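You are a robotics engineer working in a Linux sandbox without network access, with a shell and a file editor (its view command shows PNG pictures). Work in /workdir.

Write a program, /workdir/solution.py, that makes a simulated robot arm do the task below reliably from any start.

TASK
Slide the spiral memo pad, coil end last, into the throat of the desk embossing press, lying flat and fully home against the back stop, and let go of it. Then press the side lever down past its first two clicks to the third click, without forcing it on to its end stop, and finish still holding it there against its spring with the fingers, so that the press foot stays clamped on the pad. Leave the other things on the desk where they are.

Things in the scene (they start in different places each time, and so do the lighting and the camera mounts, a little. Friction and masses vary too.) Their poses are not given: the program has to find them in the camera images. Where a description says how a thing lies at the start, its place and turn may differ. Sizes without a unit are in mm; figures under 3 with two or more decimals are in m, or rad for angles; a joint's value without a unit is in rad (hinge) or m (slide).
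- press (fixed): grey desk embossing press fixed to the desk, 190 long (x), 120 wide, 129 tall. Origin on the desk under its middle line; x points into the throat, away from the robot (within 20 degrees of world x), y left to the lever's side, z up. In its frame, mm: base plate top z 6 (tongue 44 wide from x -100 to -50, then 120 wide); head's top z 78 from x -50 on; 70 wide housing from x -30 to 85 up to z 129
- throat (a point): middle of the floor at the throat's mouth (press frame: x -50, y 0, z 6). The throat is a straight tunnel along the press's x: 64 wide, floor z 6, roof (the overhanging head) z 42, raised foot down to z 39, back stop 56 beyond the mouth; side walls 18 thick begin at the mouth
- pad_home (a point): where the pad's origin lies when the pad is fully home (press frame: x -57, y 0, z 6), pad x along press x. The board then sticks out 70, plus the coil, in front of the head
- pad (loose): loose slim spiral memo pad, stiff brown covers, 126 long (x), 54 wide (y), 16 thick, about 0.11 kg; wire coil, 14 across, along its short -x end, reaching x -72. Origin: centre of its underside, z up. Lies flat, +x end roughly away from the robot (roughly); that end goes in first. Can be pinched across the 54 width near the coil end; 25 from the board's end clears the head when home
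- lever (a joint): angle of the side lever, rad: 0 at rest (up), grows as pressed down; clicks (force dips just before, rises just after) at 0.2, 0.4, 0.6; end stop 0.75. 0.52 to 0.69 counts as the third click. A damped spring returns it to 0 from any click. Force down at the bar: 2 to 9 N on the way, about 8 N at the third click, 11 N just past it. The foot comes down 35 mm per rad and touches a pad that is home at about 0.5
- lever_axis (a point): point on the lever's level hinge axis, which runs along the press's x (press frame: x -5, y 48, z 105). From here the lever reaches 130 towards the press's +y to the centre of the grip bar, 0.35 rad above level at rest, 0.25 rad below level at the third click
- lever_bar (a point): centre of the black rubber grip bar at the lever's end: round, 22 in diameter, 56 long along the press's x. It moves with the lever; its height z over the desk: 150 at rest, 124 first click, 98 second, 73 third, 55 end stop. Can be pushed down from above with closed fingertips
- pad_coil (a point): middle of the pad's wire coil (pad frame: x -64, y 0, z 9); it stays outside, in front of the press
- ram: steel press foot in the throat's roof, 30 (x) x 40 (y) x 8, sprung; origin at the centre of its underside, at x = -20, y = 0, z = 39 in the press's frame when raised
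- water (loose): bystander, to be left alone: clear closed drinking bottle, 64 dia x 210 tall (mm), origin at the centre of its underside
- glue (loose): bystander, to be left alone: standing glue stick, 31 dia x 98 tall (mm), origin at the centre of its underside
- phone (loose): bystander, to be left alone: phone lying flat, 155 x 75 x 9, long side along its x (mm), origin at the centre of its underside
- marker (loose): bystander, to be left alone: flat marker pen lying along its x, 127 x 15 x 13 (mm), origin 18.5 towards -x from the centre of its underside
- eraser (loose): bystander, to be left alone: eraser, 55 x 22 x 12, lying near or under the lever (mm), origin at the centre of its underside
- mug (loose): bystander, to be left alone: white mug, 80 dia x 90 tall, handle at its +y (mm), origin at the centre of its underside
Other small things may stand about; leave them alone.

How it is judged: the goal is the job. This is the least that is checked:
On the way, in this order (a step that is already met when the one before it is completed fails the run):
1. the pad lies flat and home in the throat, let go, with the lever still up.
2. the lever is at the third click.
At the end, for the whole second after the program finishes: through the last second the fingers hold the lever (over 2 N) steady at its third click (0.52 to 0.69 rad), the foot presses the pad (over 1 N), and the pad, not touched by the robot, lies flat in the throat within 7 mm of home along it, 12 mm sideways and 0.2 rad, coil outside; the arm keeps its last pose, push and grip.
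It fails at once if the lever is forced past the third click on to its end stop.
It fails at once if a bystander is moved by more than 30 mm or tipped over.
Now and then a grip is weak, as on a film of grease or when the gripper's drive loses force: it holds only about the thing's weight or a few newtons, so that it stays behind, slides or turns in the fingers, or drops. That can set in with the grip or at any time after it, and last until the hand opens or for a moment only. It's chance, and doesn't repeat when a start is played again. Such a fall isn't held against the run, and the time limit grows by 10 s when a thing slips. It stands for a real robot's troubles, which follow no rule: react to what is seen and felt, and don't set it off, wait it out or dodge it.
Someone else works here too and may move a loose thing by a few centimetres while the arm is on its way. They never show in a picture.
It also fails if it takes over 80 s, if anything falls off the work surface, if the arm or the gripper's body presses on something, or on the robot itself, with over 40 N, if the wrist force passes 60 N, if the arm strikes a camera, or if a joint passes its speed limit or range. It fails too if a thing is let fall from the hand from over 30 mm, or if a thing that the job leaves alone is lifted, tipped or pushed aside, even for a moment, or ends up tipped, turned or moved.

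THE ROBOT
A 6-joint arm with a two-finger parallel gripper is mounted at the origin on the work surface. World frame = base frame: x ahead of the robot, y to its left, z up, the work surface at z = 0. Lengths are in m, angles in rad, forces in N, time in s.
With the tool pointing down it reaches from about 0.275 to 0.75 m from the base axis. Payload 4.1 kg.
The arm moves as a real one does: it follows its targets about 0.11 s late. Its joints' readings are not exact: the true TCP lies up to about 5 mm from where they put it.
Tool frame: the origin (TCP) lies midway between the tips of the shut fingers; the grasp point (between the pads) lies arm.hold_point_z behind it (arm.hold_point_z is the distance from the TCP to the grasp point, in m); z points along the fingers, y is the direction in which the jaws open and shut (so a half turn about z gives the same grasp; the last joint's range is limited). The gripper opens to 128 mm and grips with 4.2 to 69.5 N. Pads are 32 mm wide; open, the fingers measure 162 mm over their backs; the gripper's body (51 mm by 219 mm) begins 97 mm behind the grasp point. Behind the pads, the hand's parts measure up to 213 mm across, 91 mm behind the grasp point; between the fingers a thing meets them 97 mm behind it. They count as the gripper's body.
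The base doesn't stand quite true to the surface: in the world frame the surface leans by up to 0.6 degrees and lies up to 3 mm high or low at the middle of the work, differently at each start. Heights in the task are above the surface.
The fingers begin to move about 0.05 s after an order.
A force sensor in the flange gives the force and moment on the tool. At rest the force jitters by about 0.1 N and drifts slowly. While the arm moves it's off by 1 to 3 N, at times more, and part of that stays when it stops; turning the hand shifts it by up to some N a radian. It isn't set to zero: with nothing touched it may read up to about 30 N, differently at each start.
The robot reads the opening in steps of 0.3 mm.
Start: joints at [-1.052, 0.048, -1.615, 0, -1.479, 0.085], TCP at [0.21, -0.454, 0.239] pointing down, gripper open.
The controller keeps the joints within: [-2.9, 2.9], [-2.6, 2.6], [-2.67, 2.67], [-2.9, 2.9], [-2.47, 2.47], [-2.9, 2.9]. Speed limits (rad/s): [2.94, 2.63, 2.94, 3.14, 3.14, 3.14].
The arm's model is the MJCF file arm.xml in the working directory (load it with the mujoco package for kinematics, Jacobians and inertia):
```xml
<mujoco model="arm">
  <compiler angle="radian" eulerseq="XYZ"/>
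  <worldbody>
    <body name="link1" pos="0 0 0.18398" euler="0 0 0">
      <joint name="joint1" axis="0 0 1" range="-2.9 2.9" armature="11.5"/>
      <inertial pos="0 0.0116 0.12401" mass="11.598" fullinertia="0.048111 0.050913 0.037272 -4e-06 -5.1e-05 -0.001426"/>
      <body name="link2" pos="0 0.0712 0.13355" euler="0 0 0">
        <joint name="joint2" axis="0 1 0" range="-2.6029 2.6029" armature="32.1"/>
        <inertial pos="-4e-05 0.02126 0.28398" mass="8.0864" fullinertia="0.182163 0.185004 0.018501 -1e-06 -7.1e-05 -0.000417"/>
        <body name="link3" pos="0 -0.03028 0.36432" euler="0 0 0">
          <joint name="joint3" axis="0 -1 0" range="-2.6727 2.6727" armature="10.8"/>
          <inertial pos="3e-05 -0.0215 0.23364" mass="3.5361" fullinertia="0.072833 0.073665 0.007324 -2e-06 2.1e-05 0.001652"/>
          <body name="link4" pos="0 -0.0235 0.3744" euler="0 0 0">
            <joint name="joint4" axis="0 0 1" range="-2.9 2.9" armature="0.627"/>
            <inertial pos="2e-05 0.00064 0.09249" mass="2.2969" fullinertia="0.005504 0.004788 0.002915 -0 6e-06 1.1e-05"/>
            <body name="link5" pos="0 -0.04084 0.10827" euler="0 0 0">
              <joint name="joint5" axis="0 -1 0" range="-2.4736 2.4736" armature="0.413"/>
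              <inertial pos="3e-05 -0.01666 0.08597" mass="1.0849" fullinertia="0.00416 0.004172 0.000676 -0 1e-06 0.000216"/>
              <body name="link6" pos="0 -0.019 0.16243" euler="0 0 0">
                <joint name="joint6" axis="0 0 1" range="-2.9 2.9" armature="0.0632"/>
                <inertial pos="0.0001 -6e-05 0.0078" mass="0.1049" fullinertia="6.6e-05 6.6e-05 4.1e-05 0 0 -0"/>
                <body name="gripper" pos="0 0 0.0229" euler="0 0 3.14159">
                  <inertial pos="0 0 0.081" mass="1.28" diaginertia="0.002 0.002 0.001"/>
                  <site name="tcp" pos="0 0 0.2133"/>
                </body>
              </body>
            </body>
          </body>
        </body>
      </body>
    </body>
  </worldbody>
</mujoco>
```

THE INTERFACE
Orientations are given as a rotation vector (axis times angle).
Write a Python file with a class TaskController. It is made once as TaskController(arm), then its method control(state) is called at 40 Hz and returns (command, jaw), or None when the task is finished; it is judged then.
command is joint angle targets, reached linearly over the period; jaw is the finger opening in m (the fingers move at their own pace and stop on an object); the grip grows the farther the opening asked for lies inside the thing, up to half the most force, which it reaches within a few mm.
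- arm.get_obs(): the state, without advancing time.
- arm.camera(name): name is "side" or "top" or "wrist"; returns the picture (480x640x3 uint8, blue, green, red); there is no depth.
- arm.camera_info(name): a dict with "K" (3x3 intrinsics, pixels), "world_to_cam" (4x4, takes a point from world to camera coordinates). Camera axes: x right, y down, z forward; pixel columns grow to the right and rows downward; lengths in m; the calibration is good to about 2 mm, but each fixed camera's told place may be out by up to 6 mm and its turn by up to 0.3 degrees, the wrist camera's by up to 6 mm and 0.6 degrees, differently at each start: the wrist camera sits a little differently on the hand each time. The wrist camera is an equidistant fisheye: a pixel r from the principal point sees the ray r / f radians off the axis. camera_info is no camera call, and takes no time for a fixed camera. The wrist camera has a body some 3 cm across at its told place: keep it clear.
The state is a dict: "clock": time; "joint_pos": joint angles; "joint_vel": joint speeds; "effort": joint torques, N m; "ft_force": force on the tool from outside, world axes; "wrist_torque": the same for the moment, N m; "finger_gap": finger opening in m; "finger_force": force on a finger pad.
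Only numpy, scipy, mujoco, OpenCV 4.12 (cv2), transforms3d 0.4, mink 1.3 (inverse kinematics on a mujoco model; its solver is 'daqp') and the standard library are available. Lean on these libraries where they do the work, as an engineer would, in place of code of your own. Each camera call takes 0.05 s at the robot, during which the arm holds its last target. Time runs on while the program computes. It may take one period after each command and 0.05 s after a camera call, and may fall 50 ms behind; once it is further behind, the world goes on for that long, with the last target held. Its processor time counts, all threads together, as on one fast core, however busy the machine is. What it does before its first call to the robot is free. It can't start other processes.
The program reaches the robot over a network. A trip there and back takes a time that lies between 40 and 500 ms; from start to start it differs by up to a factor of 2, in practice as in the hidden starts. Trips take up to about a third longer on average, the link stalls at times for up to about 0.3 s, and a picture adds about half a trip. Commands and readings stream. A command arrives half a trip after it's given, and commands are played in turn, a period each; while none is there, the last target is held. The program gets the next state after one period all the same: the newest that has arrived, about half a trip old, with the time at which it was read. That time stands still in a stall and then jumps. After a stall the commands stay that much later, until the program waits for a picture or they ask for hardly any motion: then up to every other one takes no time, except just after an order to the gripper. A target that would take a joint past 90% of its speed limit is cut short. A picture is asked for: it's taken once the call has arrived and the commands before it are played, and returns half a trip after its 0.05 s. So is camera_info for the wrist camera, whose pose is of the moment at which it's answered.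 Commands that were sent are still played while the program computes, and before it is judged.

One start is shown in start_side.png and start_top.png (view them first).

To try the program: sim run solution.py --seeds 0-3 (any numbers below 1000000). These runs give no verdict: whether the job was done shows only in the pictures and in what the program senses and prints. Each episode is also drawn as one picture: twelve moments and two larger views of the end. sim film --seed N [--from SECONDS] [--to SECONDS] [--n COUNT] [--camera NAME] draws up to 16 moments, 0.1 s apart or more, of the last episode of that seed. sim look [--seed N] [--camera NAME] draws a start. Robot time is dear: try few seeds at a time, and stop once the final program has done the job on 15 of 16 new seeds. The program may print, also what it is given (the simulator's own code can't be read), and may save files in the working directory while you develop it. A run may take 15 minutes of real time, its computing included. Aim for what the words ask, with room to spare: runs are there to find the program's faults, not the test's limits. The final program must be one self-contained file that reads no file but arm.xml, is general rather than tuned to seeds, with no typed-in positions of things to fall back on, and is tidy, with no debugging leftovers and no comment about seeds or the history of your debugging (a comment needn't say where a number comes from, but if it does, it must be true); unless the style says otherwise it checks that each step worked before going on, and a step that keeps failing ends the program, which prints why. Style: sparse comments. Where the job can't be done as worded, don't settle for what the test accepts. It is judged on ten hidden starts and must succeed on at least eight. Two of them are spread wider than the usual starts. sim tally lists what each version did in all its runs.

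View /workdir/start_side.png

View /workdir/start_top.png

```bash
cd /workdir; ls -la; cat arm.xml | head -50; sim --help; sim run --help; sim look --help; sim film --help; nproc
```

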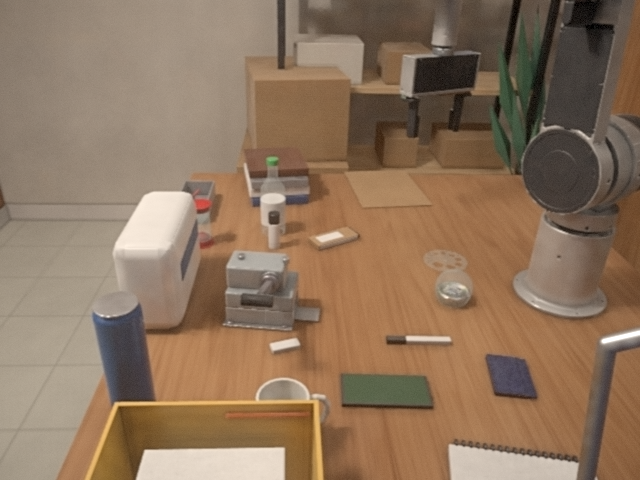

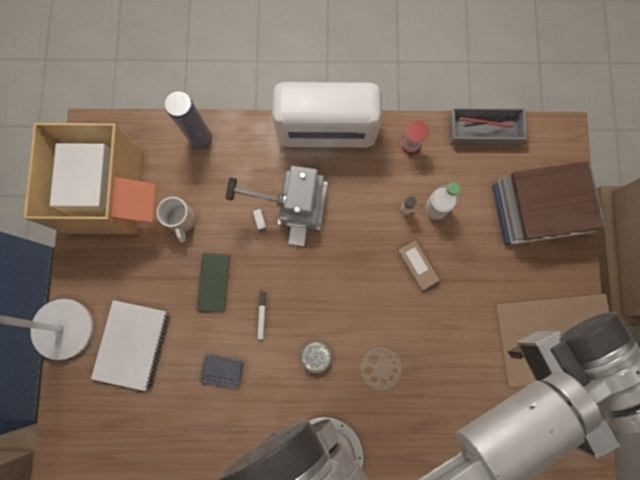

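```text
total 796
drwxr-xr-x  3 agent agent   4096 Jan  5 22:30 .
drwxr-xr-x 23 root  root    4096 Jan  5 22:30 ..
-rw-r--r--  1 agent agent   2093 Jan  1  1970 arm.xml
drwxr-xr-x  2 agent agent   4096 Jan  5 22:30 pics
-rw-r--r--  1 agent agent 397865 Jan  1  1970 start_side.png
-rw-r--r--  1 agent agent 393448 Jan  1  1970 start_top.png
<mujoco model="arm">
  <compiler angle="radian" eulerseq="XYZ"/>
  <worldbody>
    <body name="link1" pos="0 0 0.18398" euler="0 0 0">
      <joint name="joint1" axis="0 0 1" range="-2.9 2.9" armature="11.5"/>
      <inertial pos="0 0.0116 0.12401" mass="11.598" fullinertia="0.048111 0.050913 0.037272 -4e-06 -5.1e-05 -0.001426"/>
      <body name="link2" pos="0 0.0712 0.13355" euler="0 0 0">
        <joint name="joint2" axis="0 1 0" range="-2.6029 2.6029" armature="32.1"/>
        <inertial pos="-4e-05 0.02126 0.28398" mass="8.0864" fullinertia="0.182163 0.185004 0.018501 -1e-06 -7.1e-05 -0.000417"/>
        <body name="link3" pos="0 -0.03028 0.36432" euler="0 0 0">
          <joint name="joint3" axis="0 -1 0" range="-2.6727 2.6727" armature="10.8"/>
          <inertial pos="3e-05 -0.0215 0.23364" mass="3.5361" fullinertia="0.072833 0.073665 0.007324 -2e-06 2.1e-05 0.001652"/>
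          <body name="link4" pos="0 -0.0235 0.3744" euler="0 0 0">
            <joint name="joint4" axis="0 0 1" range="-2.9 2.9" armature="0.627"/>
            <inertial pos="2e-05 0.00064 0.09249" mass="2.2969" fullinertia="0.005504 0.004788 0.002915 -0 6e-06 1.1e-05"/>
            <body name="link5" pos="0 -0.04084 0.10827" euler="0 0 0">
              <joint name="joint5" axis="0 -1 0" range="-2.4736 2.4736" armature="0.413"/>
              <inertial pos="3e-05 -0.01666 0.08597" mass="1.0849" fullinertia="0.00416 0.004172 0.000676 -0 1e-06 0.000216"/>
              <body name="link6" pos="0 -0.019 0.16243" euler="0 0 0">
                <joint name="joint6" axis="0 0 1" range="-2.9 2.9" armature="0.0632"/>
                <inertial pos="0.0001 -6e-05 0.0078" mass="0.1049" fullinertia="6.6e-05 6.6e-05 4.1e-05 0 0 -0"/>
                <body name="gripper" pos="0 0 0.0229" euler="0 0 3.14159">
                  <inertial pos="0 0 0.081" mass="1.28" diaginertia="0.002 0.002 0.001"/>
                  <site name="tcp" pos="0 0 0.2133"/>
                </body>
              </body>
            </body>
          </body>
        </body>
      </body>
    </body>
  </worldbody>
</mujoco>usage: sim [-h] {run,look,film,tally} ...

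positional arguments:
  {run,look,film,tally}

options:
  -h, --help            show this help message and exit
usage: sim run [-h] [--seeds SEEDS] [--film] program

positional arguments:
  program

options:
  -h, --help     show this help message and exit
  --seeds SEEDS
  --film
usage: sim look [-h] [--seed SEED] [--camera CAMERA]

options:
  -h, --help       show this help message and exit
  --seed SEED
  --camera CAMERA
usage: sim film [-h] [--seed SEED] [--from START] [--to STOP] [--n N]
                [--camera CAMERA]

options:
  -h, --help       show this help message and exit
  --seed SEED
  --from START
  --to STOP
  --n N
  --camera CAMERA
4
```

```bash
cd /workdir; time sim look --seed 1; sim look --seed 1 --camera wrist; sim look --seed 2 --camera top; ls pics; sim tally
```

```text
picture: /workdir/pics/look_1.png
picture: /workdir/pics/look_2.png
picture: /workdir/pics/look_3.png
look_1.png
look_2.png
look_3.png
no runs yet

real	0m1.222s
user	0m0.019s
sys	0m0.000s
```

View /workdir/pics/look_1.png

View /workdir/pics/look_2.png

View /workdir/pics/look_3.png

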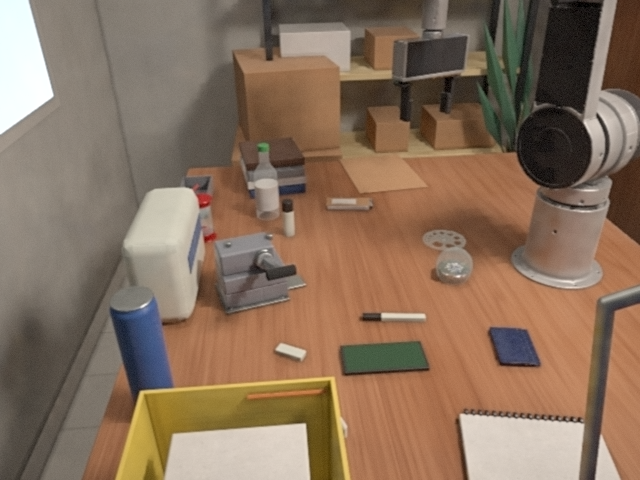

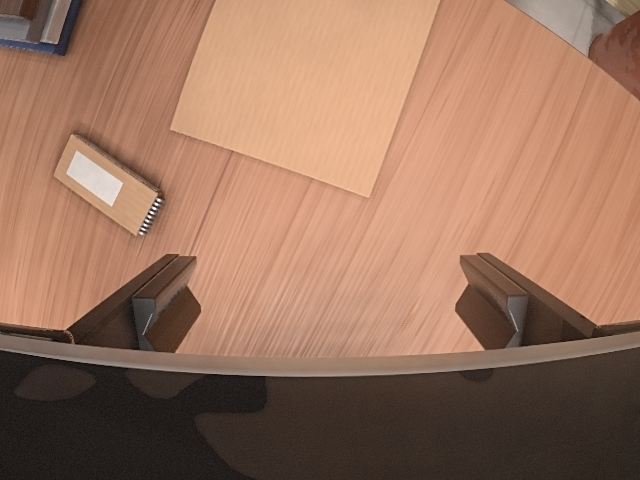

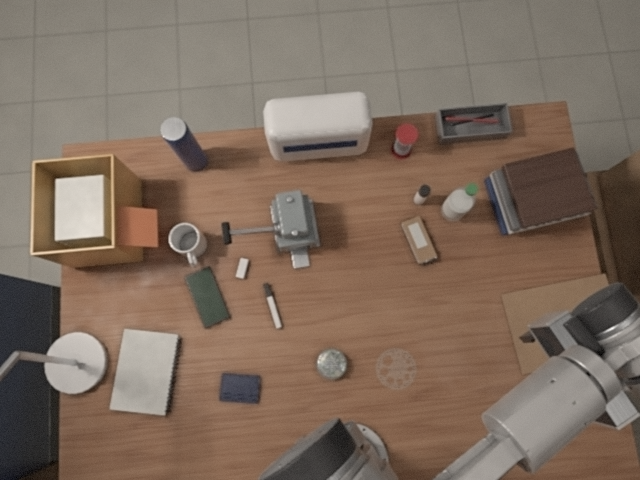

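```bash
cd /workdir; mkdir -p looks dev data; for s in $(seq 0 39); do f=$(sim look --seed $s --camera top | awk '{print $2}'); mv $f looks/top_$s.png; done
cat > dev/probe0.py <<'E'
import numpy as np, pickle, time, os
class TaskController:
    def __init__(s, arm):
        s.arm=arm
        print([a for a in dir(arm) if not a.startswith('_')], arm.hold_point_z)
    def control(s, st):
        d={'st':st}
        print(st)
        for n in ('top','side','wrist'):
            d[n]=(s.arm.camera(n), s.arm.camera_info(n)); print(n,d[n][1], s.arm.get_obs()['clock'])
        k=len(os.listdir('/workdir/data'))
        pickle.dump(d,open(f'/workdir/data/p0_{k}.pkl','wb'))
        return None
E
sim run dev/probe0.py --seeds 0
python -c "
import cv2,numpy as np
ims=[cv2.imread(f'looks/top_{s}.png')[90:400,130:530] for s in range(20)]
cv2.imwrite('dev/m.png',np.vstack([np.hstack(ims[i*5:i*5+5]) for i in range(4)]))"
```

View /workdir/dev/m.png

```text
seed 0: ran (2.08 s)
  peaks (forces smoothed over 0.04 s; joint_speed as a share of its limit): {'wrist_N': 0.03, 'joint_speed': 0.0}
  printed:
    ['Unreachable', 'camera', 'camera_info', 'get_obs', 'hold_point_z'] 0.0115
    {'clock': 0.0, 'joint_pos': array([-1.05210138e+00,  4.81858042e-02, -1.61560202e+00,  8.34305220e-05,
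           -1.47894592e+00,  8.48906972e-02]), 'joint_vel': array([ 7.09518265e-04, -3.87250505e-04, -1.58692812e-03, -6.70693320e-04,
           -1.08653684e-03,  8.23159769e-05]), 'effort': array([-6.88396535e-02, -3.65037134e+01,  3.03015417e+01, -1.46979024e+00,
            2.95651505e-02,  2.70195768e-02]), 'ft_force': array([ 3.3356502 ,  5.83314583, -9.73364955]), 'wrist_torque': array([ 0.18249597, -0.02125035,  0.05037256]), 'finger_force': 0.0, 'finger_gap': 0.128512}
    top {'K': array([[513.79782534,   0.        , 328.75039576],
           [  0.        , 513.79782534, 241.47461834],
           [  0.        ,   0.        ,   1.        ]]), 'world_to_cam': array([[-0.02394731, -0.99968329, -0.00773553,  0.0130708 ],
           [-0.97981772,  0.02500605, -0.19832278,  0.57798176],
           [ 0.19845341,  0.00283011, -0.98010624,  1.30887632],
           [ 0.        ,  0.        ,  0.        ,  1.        ]])} 0.1667
    side {'K': array([[532.44301658,   0.        , 315.17940322],
           [  0.        , 532.44301658, 240.52942237],
           [  0.        ,   0.        ,   1.        ]]), 'world_to_cam': array([[-0.99827196,  0.05570891,  0.01869773,  0.56613249],
           [ 0.01083297,  0.48720241, -0.87322188,  0.09031056],
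           [-0.05775582, -0.87151037, -0.486964  ,  1.23230776],
           [ 0.        ,  0.        ,  0.        ,  1.        ]])} 0.3833
    wrist {'K': array([[422.54160901,   0.        , 318.01974691],
           [  0.        , 422.54160901, 231.27777363],
           [  0.        ,   0.        ,   1.        ]]), 'world_to_cam': array([[-9.07371889e-01, -4.20328565e-01,  3.90107035e-04,
             7.64334442e-03],
           [-4.10527305e-01,  8.86412203e-01,  2.13870843e-01,
             4.60073830e-01],
           [-9.02418202e-02,  1.93900241e-01, -9.76861869e-01,
             5.41652276e-01],
           [ 0.00000000e+00,  0.00000000e+00,  0.00000000e+00,
             1.00000000e+00]])} 0.725
1 run
```

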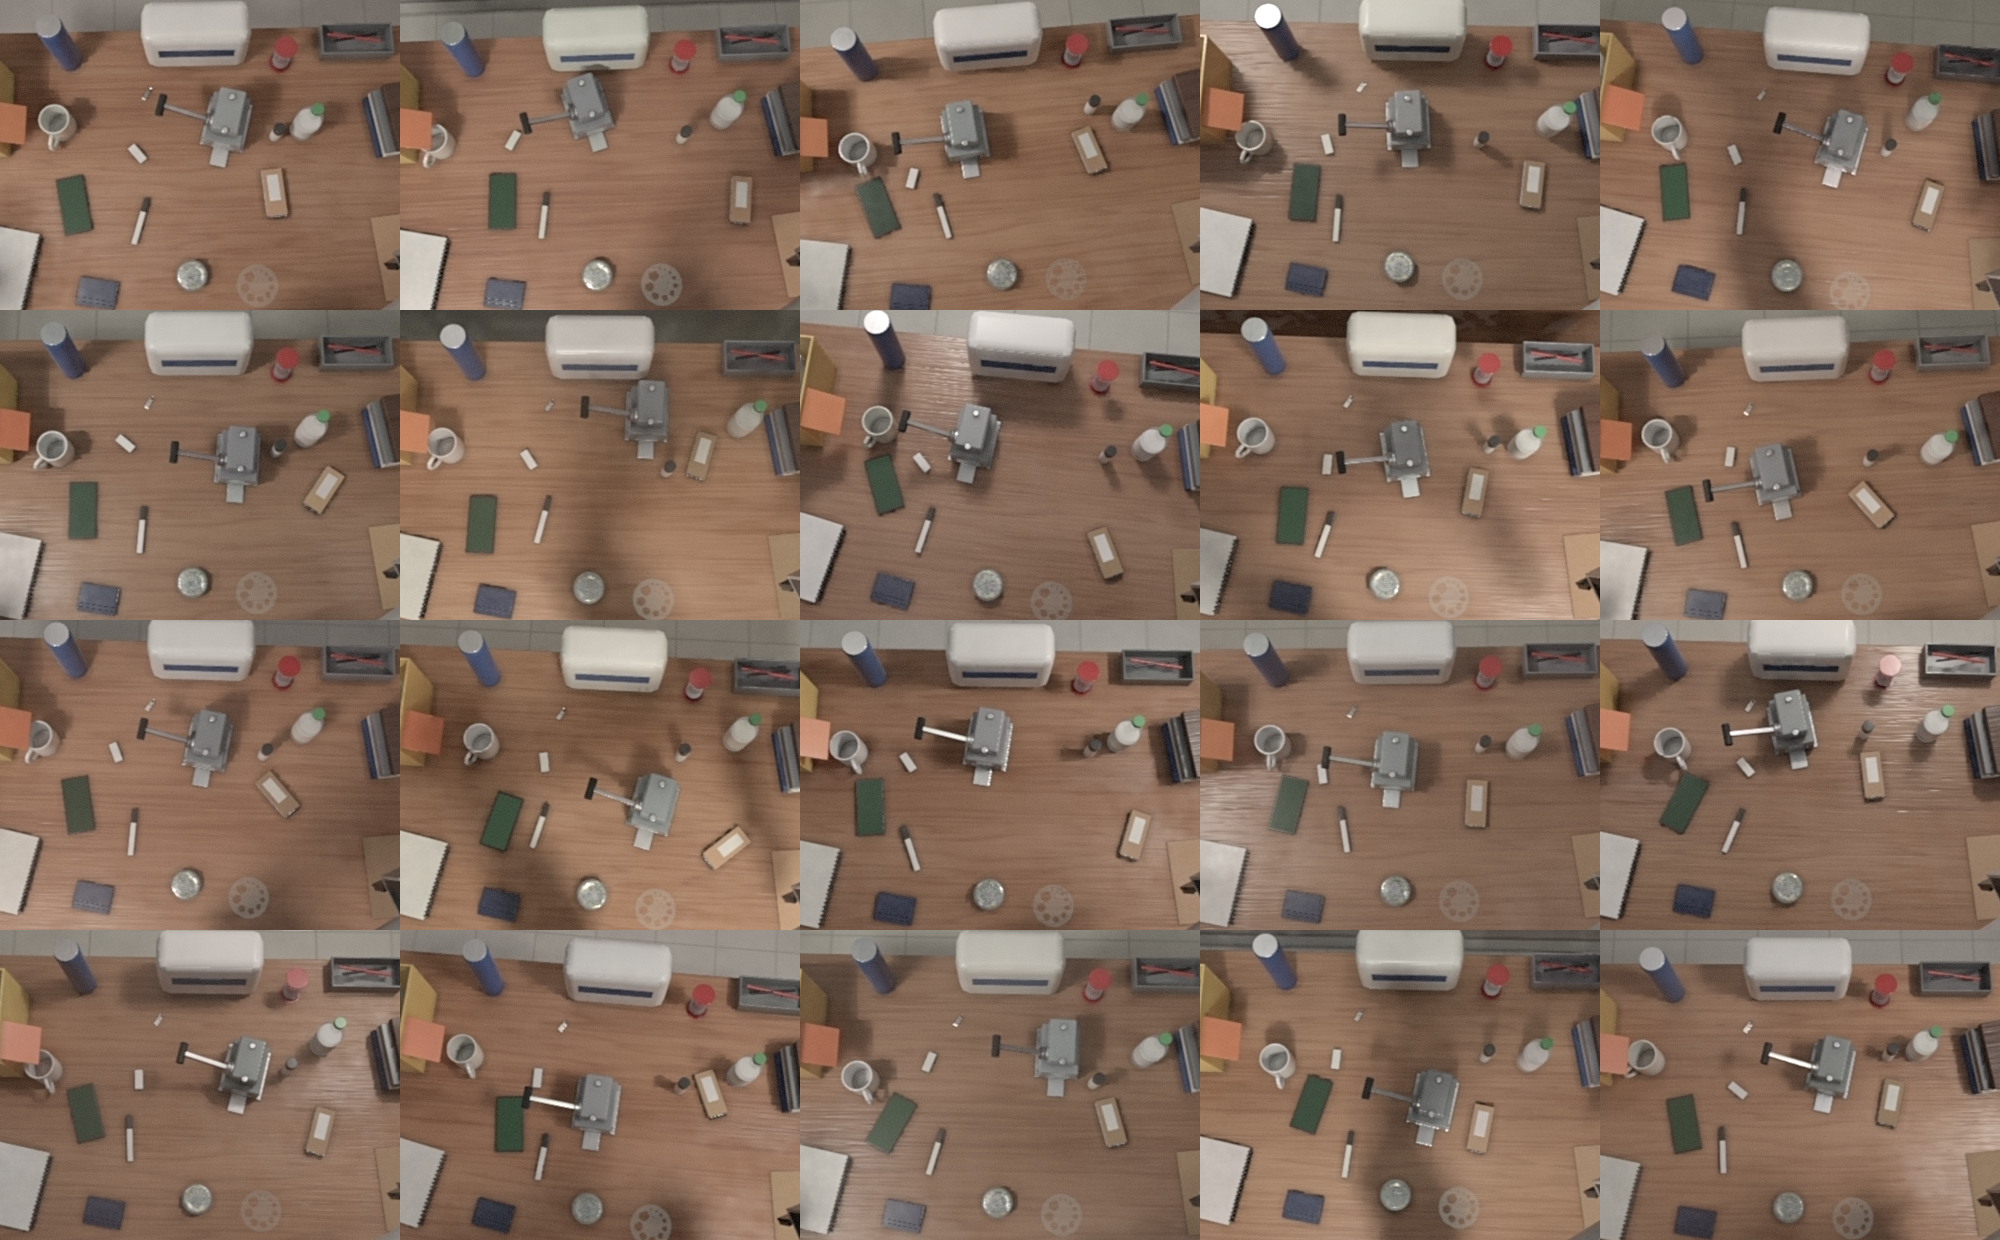

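```bash
cd /workdir; python -c "
import cv2,numpy as np,pickle,mujoco
np.set_printoptions(precision=4,suppress=True)
ims=[cv2.imread(f'looks/top_{s}.png')[90:400,130:530] for s in range(20,40)]
cv2.imwrite('dev/m.png',np.vstack([np.hstack(ims[i*5:i*5+5]) for i in range(4)]))
d=pickle.load(open('data/p0_0.pkl','rb'))
m=mujoco.MjModel.from_xml_path('arm.xml');D=mujoco.MjData(m);D.qpos[:]=d['st']['joint_pos'];mujoco.mj_forward(m,D)
T=np.eye(4);T[:3,:3]=D.site_xmat[0].reshape(3,3);T[:3,3]=D.site_xpos[0];print(T)
print(np.linalg.inv(T)@np.linalg.inv(d['wrist'][1]['world_to_cam']))
for n in ('top','side'):print(np.linalg.inv(d[n][1]['world_to_cam']))
"
```

View /workdir/dev/m.png

```text
[[ 0.4203 -0.9074 -0.0005  0.2099]
 [-0.9074 -0.4203  0.001  -0.4532]
 [-0.0011  0.     -1.      0.238 ]
 [ 0.      0.      0.      1.    ]]
[[ 0.     -0.9771 -0.2128  0.0656]
 [ 1.     -0.0001  0.0004 -0.0078]
 [-0.0004 -0.2128  0.9771 -0.1928]
 [ 0.      0.      0.      1.    ]]
[[-0.0239 -0.9798  0.1985  0.3069]
 [-0.9997  0.025   0.0028 -0.0051]
 [-0.0077 -0.1983 -0.9801  1.3976]
 [ 0.      0.      0.      1.    ]]
[[-0.9983  0.0108 -0.0578  0.6353]
 [ 0.0557  0.4872 -0.8715  0.9984]
 [ 0.0187 -0.8732 -0.487   0.6684]
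 [ 0.      0.      0.      1.    ]]
```

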